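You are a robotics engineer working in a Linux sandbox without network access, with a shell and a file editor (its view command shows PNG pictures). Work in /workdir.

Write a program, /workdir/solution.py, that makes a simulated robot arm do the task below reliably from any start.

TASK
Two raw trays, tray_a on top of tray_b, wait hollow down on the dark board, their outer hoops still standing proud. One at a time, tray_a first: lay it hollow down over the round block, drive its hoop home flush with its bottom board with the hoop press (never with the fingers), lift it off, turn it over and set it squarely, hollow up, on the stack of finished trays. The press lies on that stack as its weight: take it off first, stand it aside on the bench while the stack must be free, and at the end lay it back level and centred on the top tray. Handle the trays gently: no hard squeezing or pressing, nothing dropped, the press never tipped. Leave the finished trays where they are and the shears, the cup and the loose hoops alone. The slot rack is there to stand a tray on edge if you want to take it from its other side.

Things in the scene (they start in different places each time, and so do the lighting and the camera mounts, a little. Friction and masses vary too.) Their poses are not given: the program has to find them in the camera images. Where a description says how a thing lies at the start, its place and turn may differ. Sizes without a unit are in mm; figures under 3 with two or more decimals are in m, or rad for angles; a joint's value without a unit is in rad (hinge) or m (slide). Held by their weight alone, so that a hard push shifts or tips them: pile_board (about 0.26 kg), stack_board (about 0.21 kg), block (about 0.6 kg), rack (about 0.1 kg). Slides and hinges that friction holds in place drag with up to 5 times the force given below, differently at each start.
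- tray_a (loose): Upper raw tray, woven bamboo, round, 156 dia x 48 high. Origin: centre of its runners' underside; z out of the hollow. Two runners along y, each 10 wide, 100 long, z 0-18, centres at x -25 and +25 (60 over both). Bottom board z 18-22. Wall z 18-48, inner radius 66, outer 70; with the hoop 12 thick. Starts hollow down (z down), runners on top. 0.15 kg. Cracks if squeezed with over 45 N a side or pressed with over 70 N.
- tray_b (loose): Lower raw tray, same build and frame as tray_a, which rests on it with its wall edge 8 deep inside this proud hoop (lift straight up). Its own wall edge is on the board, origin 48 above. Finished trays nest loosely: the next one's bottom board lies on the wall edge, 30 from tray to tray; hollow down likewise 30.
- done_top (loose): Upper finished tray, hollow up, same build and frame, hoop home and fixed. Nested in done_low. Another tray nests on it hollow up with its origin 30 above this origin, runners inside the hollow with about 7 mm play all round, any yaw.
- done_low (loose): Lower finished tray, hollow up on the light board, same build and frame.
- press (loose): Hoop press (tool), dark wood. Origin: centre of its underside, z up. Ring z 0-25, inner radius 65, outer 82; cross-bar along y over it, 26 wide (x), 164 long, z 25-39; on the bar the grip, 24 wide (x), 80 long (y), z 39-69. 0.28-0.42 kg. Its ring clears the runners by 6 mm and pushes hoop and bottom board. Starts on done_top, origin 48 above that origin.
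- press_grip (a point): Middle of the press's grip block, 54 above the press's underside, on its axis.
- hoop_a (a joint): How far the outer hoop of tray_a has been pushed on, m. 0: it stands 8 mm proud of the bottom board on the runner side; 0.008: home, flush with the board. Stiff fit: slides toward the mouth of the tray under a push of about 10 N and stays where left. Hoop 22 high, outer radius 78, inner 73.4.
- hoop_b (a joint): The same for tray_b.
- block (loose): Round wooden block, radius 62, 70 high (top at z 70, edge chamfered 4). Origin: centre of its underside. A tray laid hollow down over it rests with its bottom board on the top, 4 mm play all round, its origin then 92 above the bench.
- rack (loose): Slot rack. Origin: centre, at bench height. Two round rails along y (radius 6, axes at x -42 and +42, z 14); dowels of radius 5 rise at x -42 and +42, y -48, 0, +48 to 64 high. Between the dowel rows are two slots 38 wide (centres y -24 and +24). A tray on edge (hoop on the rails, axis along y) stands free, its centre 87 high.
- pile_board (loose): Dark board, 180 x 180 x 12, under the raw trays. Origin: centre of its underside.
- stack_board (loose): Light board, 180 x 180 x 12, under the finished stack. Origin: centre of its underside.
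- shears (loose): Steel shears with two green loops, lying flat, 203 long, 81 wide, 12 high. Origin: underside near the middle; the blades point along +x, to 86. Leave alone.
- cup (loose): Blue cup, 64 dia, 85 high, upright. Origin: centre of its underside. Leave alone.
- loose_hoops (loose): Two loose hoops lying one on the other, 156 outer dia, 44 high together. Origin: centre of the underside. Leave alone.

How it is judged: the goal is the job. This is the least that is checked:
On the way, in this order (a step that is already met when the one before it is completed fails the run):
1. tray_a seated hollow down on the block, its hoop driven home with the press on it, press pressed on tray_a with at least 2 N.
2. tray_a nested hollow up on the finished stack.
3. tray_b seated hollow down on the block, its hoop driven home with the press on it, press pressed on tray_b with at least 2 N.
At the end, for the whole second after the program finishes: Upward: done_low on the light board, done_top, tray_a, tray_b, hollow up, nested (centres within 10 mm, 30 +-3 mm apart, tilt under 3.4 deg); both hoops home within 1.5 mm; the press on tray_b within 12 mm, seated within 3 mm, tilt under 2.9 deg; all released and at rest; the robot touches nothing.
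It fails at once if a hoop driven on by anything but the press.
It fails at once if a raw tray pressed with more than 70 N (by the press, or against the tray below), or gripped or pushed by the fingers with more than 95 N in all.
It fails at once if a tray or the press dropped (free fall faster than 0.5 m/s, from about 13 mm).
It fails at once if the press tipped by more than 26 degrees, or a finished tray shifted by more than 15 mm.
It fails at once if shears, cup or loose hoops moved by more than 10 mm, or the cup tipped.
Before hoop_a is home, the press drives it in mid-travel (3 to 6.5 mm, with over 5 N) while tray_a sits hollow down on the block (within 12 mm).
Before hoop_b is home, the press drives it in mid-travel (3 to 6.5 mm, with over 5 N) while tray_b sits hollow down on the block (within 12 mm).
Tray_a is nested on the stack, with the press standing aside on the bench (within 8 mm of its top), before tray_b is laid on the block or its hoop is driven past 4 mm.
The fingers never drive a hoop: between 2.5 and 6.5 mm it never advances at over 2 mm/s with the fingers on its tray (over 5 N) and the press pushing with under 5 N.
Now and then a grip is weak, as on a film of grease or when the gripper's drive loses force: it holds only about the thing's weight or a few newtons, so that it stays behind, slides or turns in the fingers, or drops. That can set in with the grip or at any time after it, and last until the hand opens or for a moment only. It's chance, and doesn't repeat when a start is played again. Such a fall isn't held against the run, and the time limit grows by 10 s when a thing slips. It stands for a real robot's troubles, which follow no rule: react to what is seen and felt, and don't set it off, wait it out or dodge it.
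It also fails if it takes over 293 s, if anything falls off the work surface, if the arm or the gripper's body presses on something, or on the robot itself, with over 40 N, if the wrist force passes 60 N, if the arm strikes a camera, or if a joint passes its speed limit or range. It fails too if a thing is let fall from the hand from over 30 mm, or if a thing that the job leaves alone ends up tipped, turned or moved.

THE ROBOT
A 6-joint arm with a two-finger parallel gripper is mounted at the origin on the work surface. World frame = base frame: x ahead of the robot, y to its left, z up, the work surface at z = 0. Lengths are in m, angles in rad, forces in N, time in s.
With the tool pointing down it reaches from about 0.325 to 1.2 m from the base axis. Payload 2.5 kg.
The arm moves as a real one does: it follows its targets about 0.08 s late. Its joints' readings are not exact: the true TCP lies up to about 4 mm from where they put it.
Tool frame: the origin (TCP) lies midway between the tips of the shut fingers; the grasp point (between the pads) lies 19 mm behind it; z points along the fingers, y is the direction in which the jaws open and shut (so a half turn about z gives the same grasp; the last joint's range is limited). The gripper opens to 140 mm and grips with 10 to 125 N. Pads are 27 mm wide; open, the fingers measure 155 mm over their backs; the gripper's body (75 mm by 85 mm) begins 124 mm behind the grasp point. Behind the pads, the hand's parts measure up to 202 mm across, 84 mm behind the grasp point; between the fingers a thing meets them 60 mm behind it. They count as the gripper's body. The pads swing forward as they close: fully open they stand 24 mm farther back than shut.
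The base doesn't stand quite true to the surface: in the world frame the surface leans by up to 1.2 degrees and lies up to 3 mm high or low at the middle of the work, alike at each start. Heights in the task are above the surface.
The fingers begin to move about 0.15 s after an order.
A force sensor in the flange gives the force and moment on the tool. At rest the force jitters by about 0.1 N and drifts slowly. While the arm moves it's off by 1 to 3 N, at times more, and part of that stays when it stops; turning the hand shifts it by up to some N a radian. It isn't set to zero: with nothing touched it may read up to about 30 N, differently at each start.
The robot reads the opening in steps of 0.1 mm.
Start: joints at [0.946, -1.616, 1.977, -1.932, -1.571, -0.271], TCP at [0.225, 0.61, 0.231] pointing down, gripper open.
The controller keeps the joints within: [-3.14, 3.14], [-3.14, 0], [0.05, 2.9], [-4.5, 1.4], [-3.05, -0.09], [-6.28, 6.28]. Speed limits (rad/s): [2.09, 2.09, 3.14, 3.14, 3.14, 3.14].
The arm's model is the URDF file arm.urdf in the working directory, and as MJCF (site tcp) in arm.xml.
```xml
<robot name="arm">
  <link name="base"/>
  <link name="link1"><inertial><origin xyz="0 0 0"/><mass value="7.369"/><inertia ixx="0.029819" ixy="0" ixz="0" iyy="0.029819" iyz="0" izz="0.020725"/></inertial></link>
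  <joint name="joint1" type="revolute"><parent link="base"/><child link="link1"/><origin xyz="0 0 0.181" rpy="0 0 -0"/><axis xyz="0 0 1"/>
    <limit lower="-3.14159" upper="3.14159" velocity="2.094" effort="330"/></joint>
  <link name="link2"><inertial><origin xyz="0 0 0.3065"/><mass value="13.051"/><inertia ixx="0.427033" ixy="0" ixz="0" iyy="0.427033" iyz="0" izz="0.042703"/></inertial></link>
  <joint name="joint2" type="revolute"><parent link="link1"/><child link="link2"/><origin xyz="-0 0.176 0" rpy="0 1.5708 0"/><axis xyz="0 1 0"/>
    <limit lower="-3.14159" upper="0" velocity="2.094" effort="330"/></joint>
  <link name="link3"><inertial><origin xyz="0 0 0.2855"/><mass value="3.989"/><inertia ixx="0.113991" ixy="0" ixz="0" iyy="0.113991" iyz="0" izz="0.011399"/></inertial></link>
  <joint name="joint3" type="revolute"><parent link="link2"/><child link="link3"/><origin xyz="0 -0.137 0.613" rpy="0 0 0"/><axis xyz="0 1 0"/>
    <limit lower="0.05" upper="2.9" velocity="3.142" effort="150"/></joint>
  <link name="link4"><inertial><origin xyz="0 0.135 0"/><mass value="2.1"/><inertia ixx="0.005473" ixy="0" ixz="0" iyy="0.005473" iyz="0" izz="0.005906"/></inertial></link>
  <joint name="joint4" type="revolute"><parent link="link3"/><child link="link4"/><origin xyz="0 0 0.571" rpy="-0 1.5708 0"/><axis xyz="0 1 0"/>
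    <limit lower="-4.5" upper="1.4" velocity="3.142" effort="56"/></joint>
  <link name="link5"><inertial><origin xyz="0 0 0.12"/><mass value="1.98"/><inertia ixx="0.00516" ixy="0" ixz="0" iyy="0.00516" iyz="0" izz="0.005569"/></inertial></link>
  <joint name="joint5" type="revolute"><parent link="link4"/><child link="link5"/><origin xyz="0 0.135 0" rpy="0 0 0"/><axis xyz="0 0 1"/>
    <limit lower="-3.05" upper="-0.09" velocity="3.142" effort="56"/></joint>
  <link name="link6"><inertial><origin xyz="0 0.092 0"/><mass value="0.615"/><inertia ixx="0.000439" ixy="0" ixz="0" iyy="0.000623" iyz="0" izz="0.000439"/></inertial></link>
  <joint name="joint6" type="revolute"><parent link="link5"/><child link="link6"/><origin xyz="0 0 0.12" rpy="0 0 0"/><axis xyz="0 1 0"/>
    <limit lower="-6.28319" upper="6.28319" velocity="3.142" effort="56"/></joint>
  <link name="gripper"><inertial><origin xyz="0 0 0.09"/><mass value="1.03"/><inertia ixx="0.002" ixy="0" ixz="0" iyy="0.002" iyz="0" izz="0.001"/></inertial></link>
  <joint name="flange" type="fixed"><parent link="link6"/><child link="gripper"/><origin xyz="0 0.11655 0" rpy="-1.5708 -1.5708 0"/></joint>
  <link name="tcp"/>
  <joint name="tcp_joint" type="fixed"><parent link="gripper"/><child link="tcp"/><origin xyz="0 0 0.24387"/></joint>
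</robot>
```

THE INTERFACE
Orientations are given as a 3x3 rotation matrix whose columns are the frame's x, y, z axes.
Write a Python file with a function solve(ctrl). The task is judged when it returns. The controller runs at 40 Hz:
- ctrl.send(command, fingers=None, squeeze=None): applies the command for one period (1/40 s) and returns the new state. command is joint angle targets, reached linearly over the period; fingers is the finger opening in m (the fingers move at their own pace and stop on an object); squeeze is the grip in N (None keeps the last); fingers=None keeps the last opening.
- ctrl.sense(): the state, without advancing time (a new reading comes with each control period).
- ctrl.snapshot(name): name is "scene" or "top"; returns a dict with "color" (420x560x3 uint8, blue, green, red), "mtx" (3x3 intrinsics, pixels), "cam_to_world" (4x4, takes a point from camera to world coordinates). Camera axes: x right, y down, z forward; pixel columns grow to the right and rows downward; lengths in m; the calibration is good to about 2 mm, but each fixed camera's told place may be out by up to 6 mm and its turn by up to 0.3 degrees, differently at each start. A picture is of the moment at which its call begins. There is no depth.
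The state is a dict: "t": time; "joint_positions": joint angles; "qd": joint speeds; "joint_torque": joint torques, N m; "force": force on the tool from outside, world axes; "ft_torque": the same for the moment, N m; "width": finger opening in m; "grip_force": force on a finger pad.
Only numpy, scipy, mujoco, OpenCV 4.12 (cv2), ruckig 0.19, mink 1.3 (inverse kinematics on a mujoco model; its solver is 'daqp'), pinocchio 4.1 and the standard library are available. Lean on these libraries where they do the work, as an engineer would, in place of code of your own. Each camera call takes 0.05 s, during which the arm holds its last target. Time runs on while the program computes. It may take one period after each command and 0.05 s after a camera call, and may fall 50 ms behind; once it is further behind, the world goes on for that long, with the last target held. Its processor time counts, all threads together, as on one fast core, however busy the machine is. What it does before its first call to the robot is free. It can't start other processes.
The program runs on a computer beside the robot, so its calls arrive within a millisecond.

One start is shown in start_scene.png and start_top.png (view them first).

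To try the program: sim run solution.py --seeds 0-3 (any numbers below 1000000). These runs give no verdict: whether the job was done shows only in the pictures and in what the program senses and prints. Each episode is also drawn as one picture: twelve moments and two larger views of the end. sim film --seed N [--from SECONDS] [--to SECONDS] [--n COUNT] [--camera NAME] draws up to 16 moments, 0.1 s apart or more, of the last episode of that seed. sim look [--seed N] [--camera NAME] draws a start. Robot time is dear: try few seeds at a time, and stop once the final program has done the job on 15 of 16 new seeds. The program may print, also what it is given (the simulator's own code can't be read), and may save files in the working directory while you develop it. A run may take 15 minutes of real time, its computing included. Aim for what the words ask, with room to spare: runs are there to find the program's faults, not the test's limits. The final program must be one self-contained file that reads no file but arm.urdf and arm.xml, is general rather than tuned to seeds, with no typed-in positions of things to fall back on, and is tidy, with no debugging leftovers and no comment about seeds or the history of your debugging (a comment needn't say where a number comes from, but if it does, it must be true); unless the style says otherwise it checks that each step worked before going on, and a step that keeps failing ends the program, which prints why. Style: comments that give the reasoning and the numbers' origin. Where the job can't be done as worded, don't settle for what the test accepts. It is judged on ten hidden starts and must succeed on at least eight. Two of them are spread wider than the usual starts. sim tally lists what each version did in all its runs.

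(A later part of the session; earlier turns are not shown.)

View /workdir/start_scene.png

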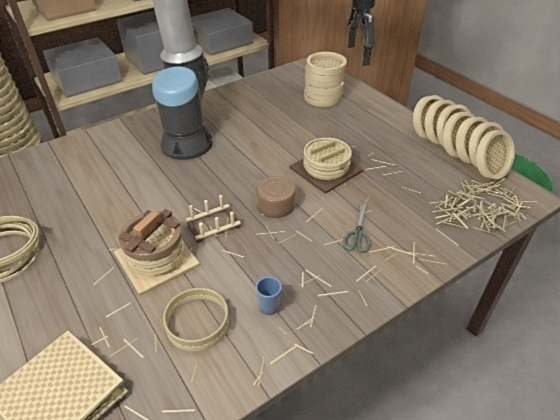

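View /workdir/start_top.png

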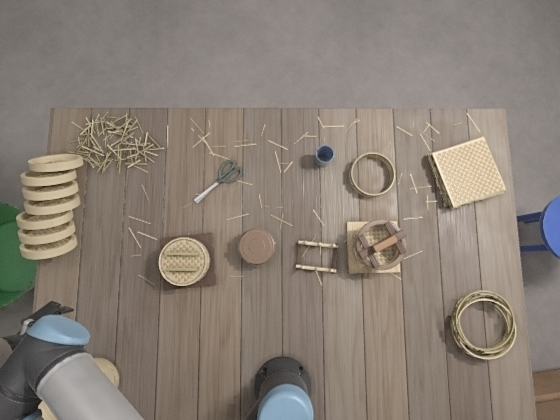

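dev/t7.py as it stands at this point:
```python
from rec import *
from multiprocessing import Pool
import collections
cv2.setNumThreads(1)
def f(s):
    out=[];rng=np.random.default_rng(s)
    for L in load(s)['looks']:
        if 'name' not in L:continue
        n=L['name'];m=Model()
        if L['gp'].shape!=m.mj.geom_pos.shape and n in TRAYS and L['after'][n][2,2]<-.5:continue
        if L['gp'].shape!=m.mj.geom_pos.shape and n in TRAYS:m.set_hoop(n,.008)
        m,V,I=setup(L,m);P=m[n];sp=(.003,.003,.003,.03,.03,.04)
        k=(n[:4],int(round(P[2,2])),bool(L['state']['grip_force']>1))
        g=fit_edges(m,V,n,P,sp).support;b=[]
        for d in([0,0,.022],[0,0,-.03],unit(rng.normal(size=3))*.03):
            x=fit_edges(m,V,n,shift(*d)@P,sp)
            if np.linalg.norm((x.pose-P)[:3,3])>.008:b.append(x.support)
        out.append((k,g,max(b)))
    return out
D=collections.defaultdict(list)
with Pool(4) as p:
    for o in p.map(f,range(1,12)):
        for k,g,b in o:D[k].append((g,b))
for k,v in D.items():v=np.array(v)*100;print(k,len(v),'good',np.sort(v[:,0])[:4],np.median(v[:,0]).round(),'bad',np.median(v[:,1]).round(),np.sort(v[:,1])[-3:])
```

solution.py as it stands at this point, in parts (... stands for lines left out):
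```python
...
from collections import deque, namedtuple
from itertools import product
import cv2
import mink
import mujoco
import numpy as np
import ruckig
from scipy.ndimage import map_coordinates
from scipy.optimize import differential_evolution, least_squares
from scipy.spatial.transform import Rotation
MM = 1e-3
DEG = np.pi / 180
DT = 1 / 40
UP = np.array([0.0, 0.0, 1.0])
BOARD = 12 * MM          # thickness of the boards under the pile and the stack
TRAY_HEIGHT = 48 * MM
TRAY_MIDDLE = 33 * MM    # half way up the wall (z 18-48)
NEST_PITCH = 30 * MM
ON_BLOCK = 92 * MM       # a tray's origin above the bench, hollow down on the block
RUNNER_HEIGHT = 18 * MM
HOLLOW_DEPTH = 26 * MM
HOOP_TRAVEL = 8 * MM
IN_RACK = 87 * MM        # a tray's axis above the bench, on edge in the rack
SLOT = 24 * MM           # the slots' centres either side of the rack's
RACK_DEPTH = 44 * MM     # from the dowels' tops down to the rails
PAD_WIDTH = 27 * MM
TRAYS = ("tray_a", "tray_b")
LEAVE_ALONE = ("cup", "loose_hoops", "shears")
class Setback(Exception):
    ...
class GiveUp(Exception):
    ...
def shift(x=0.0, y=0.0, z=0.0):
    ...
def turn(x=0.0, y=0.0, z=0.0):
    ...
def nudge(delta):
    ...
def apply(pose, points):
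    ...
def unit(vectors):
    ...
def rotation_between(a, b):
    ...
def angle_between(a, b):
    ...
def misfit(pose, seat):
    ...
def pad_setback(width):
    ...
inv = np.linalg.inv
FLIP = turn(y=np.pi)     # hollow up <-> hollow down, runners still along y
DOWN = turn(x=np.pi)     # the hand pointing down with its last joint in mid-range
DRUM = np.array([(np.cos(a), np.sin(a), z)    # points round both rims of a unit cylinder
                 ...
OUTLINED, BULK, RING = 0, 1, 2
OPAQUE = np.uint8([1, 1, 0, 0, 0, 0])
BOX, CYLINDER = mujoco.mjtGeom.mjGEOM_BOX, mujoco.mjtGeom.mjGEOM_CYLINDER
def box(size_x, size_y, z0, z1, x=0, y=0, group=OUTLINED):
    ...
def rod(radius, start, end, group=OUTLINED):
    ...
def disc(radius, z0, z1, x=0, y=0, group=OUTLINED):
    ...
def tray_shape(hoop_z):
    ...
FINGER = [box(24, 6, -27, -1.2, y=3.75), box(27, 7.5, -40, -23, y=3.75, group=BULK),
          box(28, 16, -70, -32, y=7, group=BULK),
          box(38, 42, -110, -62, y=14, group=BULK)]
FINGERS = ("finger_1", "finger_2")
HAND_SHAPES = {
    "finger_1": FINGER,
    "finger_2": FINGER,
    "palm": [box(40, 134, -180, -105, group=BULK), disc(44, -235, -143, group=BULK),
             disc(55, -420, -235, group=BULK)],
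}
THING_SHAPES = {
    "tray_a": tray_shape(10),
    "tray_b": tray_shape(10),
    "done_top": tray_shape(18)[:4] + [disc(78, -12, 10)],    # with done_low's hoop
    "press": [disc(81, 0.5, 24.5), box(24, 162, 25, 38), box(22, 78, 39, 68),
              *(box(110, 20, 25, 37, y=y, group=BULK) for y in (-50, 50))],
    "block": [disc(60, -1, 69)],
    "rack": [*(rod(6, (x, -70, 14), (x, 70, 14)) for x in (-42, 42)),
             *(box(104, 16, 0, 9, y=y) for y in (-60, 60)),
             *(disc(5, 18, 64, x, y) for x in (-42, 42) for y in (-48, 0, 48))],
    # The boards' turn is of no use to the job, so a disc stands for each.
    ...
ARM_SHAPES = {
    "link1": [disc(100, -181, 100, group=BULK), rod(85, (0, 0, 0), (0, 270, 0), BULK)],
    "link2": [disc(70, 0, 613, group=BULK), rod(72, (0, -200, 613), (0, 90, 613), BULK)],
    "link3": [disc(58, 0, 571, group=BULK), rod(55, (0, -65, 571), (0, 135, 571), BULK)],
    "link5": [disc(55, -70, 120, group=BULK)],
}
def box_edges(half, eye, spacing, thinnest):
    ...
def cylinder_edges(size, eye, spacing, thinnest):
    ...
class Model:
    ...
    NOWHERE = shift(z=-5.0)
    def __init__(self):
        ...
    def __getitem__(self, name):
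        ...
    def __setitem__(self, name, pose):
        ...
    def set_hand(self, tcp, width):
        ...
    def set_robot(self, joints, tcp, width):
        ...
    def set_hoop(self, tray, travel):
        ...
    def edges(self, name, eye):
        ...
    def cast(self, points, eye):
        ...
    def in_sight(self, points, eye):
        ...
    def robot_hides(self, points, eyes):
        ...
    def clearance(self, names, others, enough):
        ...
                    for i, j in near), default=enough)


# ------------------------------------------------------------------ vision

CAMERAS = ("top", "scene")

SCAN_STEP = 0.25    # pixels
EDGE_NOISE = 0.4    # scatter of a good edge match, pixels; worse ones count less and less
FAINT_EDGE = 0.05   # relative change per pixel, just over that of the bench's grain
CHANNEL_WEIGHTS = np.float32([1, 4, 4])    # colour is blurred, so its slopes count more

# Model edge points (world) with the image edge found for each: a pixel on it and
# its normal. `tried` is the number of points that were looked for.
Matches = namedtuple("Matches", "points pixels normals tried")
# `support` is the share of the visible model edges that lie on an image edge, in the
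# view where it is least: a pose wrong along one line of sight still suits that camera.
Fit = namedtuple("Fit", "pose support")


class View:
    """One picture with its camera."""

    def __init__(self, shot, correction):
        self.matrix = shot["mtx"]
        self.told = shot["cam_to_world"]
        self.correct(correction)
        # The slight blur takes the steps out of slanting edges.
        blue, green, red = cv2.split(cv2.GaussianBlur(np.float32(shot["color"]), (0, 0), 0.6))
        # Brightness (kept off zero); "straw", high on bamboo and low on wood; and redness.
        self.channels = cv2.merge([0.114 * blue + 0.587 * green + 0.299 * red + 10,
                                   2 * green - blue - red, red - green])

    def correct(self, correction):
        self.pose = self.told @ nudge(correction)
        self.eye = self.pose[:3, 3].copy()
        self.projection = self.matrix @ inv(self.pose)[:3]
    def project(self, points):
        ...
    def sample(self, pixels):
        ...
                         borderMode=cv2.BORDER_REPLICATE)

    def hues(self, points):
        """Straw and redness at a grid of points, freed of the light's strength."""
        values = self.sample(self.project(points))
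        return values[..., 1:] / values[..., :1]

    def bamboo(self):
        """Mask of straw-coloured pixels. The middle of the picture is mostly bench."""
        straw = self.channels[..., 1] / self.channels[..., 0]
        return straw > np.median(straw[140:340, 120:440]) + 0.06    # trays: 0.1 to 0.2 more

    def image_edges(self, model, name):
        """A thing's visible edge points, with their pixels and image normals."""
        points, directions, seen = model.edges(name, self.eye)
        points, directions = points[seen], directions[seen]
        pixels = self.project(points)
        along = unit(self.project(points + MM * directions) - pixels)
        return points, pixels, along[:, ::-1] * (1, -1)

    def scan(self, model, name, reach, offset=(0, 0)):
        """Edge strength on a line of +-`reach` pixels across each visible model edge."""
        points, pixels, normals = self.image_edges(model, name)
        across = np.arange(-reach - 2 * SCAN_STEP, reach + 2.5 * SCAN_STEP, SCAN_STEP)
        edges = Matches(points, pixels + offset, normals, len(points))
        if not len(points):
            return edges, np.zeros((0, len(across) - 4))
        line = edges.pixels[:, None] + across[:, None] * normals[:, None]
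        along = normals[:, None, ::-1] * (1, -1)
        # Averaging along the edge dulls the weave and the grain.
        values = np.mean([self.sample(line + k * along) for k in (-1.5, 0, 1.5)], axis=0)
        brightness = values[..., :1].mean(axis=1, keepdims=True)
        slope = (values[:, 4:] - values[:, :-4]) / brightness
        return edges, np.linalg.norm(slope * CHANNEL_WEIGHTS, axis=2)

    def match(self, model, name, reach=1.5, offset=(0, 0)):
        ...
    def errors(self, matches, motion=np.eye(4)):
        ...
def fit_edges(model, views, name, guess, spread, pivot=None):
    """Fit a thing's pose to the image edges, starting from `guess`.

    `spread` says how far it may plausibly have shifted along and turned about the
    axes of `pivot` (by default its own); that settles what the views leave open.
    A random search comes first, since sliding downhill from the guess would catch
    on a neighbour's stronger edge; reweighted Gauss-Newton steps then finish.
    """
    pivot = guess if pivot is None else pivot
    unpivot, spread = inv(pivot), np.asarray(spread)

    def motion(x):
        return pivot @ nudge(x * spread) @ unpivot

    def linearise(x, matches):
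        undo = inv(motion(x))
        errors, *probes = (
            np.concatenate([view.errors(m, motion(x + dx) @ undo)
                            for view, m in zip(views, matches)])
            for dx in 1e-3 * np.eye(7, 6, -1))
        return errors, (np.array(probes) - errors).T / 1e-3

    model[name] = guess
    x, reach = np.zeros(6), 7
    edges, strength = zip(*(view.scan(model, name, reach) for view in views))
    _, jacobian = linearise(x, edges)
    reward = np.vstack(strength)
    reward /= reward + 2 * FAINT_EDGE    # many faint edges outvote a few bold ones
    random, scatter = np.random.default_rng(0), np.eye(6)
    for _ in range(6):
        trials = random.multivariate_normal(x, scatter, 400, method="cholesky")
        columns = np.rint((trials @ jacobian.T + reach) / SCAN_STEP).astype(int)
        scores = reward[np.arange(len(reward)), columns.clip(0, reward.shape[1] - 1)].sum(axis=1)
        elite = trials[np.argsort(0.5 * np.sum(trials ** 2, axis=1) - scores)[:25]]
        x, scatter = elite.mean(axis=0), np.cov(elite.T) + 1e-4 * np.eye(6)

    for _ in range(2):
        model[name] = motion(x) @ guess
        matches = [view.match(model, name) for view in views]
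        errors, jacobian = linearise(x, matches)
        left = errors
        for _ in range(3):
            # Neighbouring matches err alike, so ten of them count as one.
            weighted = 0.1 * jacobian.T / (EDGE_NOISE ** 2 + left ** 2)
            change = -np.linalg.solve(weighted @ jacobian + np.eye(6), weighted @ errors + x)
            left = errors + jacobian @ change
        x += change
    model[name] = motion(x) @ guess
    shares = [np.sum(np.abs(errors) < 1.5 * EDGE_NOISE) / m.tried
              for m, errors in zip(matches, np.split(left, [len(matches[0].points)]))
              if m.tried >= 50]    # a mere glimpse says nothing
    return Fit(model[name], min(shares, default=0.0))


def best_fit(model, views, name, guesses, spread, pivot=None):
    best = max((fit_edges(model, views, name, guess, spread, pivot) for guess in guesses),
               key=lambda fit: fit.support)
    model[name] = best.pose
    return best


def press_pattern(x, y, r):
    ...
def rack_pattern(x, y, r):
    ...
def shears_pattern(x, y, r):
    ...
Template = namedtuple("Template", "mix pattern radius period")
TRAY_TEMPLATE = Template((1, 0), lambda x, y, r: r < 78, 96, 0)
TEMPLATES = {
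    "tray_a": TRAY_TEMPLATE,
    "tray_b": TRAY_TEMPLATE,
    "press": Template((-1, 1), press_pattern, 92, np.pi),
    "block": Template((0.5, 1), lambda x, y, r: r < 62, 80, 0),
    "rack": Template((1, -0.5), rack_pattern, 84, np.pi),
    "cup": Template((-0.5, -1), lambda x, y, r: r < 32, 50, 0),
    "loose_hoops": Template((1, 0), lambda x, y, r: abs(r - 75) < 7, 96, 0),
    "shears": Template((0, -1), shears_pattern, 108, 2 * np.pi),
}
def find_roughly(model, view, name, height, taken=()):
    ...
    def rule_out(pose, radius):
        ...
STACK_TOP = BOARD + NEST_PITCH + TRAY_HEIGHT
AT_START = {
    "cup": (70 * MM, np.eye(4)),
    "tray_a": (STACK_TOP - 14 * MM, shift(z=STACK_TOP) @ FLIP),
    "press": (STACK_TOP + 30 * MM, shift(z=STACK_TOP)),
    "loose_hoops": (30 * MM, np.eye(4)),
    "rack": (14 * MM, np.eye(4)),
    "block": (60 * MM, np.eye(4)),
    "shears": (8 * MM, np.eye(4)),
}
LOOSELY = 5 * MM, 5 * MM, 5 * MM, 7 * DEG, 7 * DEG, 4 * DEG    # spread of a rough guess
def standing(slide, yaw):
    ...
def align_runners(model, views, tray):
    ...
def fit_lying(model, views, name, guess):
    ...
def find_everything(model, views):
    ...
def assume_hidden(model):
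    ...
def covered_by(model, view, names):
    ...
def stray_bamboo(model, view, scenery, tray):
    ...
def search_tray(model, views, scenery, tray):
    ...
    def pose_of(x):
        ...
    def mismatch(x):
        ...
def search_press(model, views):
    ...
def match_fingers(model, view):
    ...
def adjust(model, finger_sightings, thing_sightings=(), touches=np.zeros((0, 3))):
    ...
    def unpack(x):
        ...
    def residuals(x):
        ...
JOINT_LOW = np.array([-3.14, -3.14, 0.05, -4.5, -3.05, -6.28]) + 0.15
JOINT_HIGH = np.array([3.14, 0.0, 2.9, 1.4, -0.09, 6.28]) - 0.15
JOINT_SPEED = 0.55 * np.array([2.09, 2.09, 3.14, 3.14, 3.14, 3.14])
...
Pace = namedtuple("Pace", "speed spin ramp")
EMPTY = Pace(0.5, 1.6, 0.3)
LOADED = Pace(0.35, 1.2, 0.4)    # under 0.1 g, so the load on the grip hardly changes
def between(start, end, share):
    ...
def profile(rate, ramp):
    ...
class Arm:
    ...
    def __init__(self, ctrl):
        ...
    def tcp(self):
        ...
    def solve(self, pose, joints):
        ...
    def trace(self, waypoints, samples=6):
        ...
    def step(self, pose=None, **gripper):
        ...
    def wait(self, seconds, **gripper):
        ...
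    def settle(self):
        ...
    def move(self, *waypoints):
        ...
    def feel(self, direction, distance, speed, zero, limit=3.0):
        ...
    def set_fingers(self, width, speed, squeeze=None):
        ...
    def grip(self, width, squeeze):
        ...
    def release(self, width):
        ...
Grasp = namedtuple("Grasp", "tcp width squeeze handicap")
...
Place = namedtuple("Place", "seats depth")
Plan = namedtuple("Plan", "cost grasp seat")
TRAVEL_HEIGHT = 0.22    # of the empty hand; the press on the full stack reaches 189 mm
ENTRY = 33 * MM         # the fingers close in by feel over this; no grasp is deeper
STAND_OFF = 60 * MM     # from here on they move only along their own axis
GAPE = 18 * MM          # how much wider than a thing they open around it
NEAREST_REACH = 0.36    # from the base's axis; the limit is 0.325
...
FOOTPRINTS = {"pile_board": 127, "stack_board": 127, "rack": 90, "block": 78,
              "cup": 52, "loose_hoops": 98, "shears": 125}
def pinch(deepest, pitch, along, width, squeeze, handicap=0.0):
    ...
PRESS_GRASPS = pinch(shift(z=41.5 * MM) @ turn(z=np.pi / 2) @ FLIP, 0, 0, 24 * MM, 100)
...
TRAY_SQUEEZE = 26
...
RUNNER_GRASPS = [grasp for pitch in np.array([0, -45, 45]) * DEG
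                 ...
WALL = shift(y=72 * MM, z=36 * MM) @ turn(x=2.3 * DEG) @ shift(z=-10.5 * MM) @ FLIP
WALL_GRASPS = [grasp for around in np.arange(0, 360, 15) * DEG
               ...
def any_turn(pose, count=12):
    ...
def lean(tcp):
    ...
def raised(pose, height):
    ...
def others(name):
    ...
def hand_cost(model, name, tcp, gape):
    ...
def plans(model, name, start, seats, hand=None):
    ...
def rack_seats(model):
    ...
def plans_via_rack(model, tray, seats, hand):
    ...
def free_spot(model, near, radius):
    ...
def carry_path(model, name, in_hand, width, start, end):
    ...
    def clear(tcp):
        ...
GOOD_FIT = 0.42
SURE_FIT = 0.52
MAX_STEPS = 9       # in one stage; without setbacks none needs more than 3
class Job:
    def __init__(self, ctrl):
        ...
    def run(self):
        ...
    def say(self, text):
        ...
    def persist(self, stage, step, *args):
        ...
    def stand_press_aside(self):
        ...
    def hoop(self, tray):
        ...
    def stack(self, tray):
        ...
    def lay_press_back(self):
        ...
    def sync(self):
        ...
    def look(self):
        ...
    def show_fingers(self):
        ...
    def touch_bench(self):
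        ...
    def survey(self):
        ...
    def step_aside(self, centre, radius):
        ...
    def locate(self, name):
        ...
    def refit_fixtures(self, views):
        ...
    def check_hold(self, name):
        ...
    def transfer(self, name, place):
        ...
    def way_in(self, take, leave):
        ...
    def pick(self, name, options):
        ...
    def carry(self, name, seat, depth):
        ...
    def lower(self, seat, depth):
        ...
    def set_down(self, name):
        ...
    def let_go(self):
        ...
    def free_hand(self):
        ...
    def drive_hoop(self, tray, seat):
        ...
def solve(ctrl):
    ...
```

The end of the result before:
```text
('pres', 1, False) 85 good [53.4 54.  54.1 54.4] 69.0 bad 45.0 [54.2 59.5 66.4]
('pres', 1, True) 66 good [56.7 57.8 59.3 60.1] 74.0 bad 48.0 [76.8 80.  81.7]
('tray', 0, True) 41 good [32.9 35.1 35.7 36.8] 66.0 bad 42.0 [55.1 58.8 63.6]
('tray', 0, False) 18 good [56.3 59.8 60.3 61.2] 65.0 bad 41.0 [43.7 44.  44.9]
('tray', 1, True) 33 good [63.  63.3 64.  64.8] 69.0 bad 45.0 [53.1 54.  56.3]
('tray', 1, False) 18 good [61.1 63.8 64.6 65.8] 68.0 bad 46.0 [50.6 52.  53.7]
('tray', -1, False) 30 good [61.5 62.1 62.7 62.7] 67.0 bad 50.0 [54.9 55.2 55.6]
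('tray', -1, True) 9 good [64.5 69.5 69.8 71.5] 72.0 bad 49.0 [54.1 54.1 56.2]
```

```bash
cd /workdir; cp solution.py /tmp/base.py; sed -i "s/for o in p.map(f,range(1,12))/for o in p.map(f,[1,2,3,4,5,6,7,8])/" dev/t7.py
try(){ echo "== $1 | $2 | $3"; sed -e "s/for k in (-1.5, 0, 1.5)/for k in $1/" -e "s/^FAINT_EDGE = 0.05/FAINT_EDGE = $2/" -e "s/< 1.5 \* EDGE_NOISE/< $3/" /tmp/base.py > solution.py; OMP_NUM_THREADS=1 python3 dev/t7.py; }
try "(-3,-1.5,0,1.5,3)" 0.05 0.6; try "(-3,-1.5,0,1.5,3)" 0.08 0.8; try "(-4,-2,0,2,4)" 0.06 0.8; try "(-3,-1.5,0,1.5,3)" 0.11 0.8
```

```text
== (-3,-1.5,0,1.5,3) | 0.05 | 0.6
('pres', 1, False) 70 good [52.6 53.4 53.6 54.6] 66.0 bad 45.0 [55.1 55.6 57.3]
('pres', 1, True) 56 good [57.6 58.5 59.6 60.7] 73.0 bad 48.0 [73.8 75.4 83. ]
('tray', 0, True) 32 good [50.3 52.3 55.9 58.7] 65.0 bad 39.0 [48.  48.3 55.3]
('tray', 0, False) 16 good [55.3 58.6 58.7 59.9] 65.0 bad 39.0 [44.8 44.8 46.6]
('tray', 1, True) 30 good [59.4 60.6 61.6 61.9] 67.0 bad 41.0 [47.6 49.6 52.2]
('tray', 1, False) 16 good [62.6 64.1 64.3 65.3] 70.0 bad 43.0 [50.6 50.9 52.2]
('tray', -1, False) 7 good [57.7 63.2 64.  67.6] 68.0 bad 49.0 [51.1 51.3 56.4]
('tray', -1, True) 2 good [71.7 73.8] 73.0 bad 46.0 [44.3 48.1]
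== (-3,-1.5,0,1.5,3) | 0.08 | 0.8
('pres', 1, False) 70 good [47.4 51.1 51.8 53.4] 71.0 bad 45.0 [54.7 55.8 56.9]
('pres', 1, True) 56 good [60.  62.2 65.9 65.9] 76.0 bad 48.0 [78.9 79.2 84.2]
('tray', 0, True) 32 good [52.  57.1 57.3 58.4] 66.0 bad 35.0 [46.7 50.7 56.9]
('tray', 0, False) 16 good [56.8 57.3 59.7 62.2] 69.0 bad 34.0 [40.8 43.1 49.3]
('tray', 1, True) 30 good [53.3 57.8 58.6 59.2] 66.0 bad 37.0 [45.8 46.1 48.6]
('tray', 1, False) 16 good [49.  51.4 53.4 56.8] 64.0 bad 39.0 [44.7 47.4 47.6]
('tray', -1, False) 7 good [66.4 66.7 68.  68.3] 68.0 bad 55.0 [55.1 56.4 58.2]
('tray', -1, True) 2 good [72.2 79.8] 76.0 bad 45.0 [43.1 47.6]
== (-4,-2,0,2,4) | 0.06 | 0.8
('pres', 1, False) 70 good [60.4 61.3 63.  64.4] 76.0 bad 49.0 [61.8 62.7 65.8]
('pres', 1, True) 56 good [67.1 67.5 71.  71.5] 81.0 bad 54.0 [82.  84.2 85.5]
('tray', 0, True) 32 good [56.4 59.2 63.2 63.9] 70.0 bad 42.0 [50.5 53.7 58.3]
('tray', 0, False) 16 good [59.8 60.7 64.1 64.3] 71.0 bad 42.0 [50.  51.2 55.1]
('tray', 1, True) 30 good [59.4 63.3 64.1 64.4] 72.0 bad 45.0 [51.9 54.6 56.3]
('tray', 1, False) 16 good [64.7 65.1 65.8 66.1] 72.0 bad 47.0 [54.2 55.  61.3]
('tray', -1, False) 7 good [67.8 70.7 72.1 75.2] 75.0 bad 58.0 [59.2 60.9 63.1]
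('tray', -1, True) 2 good [79.1 84.2] 82.0 bad 55.0 [52.4 57.4]
== (-3,-1.5,0,1.5,3) | 0.11 | 0.8
('pres', 1, False) 70 good [35.8 38.5 42.9 43.6] 59.0 bad 38.0 [48.4 51.1 51.1]
('pres', 1, True) 56 good [28.  30.5 34.  40. ] 67.0 bad 42.0 [72.5 74.1 80.1]
('tray', 0, True) 32 good [39.5 44.1 47.1 49.6] 58.0 bad 26.0 [31.7 32.9 41. ]
('tray', 0, False) 16 good [48.2 48.7 49.5 50. ] 57.0 bad 25.0 [30.9 36.1 36.4]
('tray', 1, True) 30 good [36.7 47.  50.  51.1] 56.0 bad 26.0 [33.  37.1 41.9]
('tray', 1, False) 16 good [40.8 42.7 45.3 45.5] 51.0 bad 30.0 [36.1 36.9 39.5]
('tray', -1, False) 7 good [55.3 61.3 61.5 62.1] 62.0 bad 46.0 [51.3 51.6 52.4]
('tray', -1, True) 2 good [62.9 69.4] 66.0 bad 35.0 [33.9 36.5]
```

```bash
cd /workdir; python3 - <<'E'
def cut(a,b,new):
    global s
    i=s.index(a);j=s.index(b,i);s=s[:i]+new+s[j:]
def rep(a,b):
    global s
    assert a in s,a
    s=s.replace(a,b)
p='src/b_vision.py';s=open(p).read()
rep("(-1.5, 0, 1.5)","(-3, -1.5, 0, 1.5, 3)");rep("FAINT_EDGE = 0.05","FAINT_EDGE = 0.06")
cut("    shares = [np.sum","def best_fit",'''    shares = [np.sum(np.abs(errors) < 2 * EDGE_NOISE) / m.tried
              * (view.bamboo_share(model, name) ** 2 if name in TRAYS else 1)
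              for view, m, errors in zip(views, matches, np.split(left, [len(matches[0].points)]))
              if m.tried >= 50]    # a mere glimpse says nothing
    return Fit(model[name], min(shares, default=0.0))


''')
cut("    def bamboo(self)","    def image_edges",'''    def bamboo_share(self, model, tray):
        """The share of a tray's unhidden rim that falls on bamboo in the picture."""
        points = apply(model[tray], DRUM * (72 * MM, 72 * MM, 9 * MM) + 30 * MM * UP)
        points = points[np.isin(model.cast(points, self.eye)[1], model.geoms[tray])]
        hits = map_coordinates(self.bamboo, self.project(points).T[::-1], order=0)
        return hits.sum() / max(len(hits), 1)

''')
rep('''red - green])

''','''red - green])
        # Trays are 0.1 to 0.2 more straw-coloured than the bench, which fills the middle.
        straw = self.channels[..., 1] / self.channels[..., 0]
        self.bamboo = straw > np.median(straw[140:340:4, 120:440:4]) + BT

''')
rep("in the\n# view where it is least: a pose wrong along one line of sight still suits that camera.","in the\n# view where it is least: a pose wrong along one line of sight still suits that camera.\n# For a tray it is marked down where the colour is not that of bamboo.")
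rep("SCAN_STEP = 0.25","BT = 0.06\nSCAN_STEP = 0.25")
s=s.replace(".bamboo()",".bamboo");open(p,'w').write(s)
p='src/d_job.py';s=open(p).read();s=s.replace(".bamboo()",".bamboo");open(p,'w').write(s)
E
sed -i "s/p.map(f,\[1,2,3,4,5,6,7,8\])/p.map(f,[1,2,3,4,5,6,7,8,10,11])/" dev/t7.py
for b in 0.06 0.04; do cat src/*.py | sed "s/^BT = 0.06/BT = $b/" > solution.py; OMP_NUM_THREADS=1 python3 dev/t7.py; done
```

```text
('pres', 1, False) 77 good [59.2 60.2 61.3 63.7] 78.0 bad 50.0 [63.  63.1 66.4]
('pres', 1, True) 60 good [69.5 72.8 73.2 73.4] 82.0 bad 54.0 [83.7 86.7 92.4]
('tray', 0, True) 32 good [30.6 32.4 32.9 33.4] 58.0 bad 20.0 [26.9 28.3 30.3]
('tray', 0, False) 16 good [37.4 45.  45.9 50. ] 55.0 bad 25.0 [31.8 32.2 36.5]
('tray', 1, True) 30 good [14.3 23.  28.8 29. ] 56.0 bad 40.0 [50.8 51.8 54.5]
('tray', 1, False) 16 good [36.6 41.1 41.8 48.4] 58.0 bad 46.0 [51.1 52.3 61. ]
('tray', -1, False) 23 good [19.6 34.  34.  35.7] 45.0 bad 31.0 [35.7 36.1 41.8]
('tray', -1, True) 3 good [31.5 37.4 45.5] 37.0 bad 36.0 [30.3 35.9 43.1]
('pres', 1, False) 77 good [59.2 60.2 61.3 63.7] 78.0 bad 50.0 [63.  63.1 66.4]
('pres', 1, True) 60 good [69.5 72.8 73.2 73.4] 82.0 bad 54.0 [83.7 86.7 92.4]
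('tray', 0, True) 32 good [58.3 59.4 60.2 60.5] 71.0 bad 27.0 [35.  35.7 35.8]
('tray', 0, False) 16 good [60.1 61.8 63.3 65.6] 72.0 bad 33.0 [42.  42.6 51.6]
('tray', 1, True) 30 good [60.4 63.2 63.3 66.2] 72.0 bad 46.0 [55.5 56.6 57. ]
('tray', 1, False) 16 good [64.4 65.9 66.7 67.9] 71.0 bad 49.0 [55.  60.2 62.6]
('tray', -1, False) 23 good [53.6 54.8 55.6 57.1] 66.0 bad 42.0 [55.8 56.5 58.9]
('tray', -1, True) 3 good [68.4 74.8 76.3] 75.0 bad 43.0 [43.1 43.2 58.7]
```

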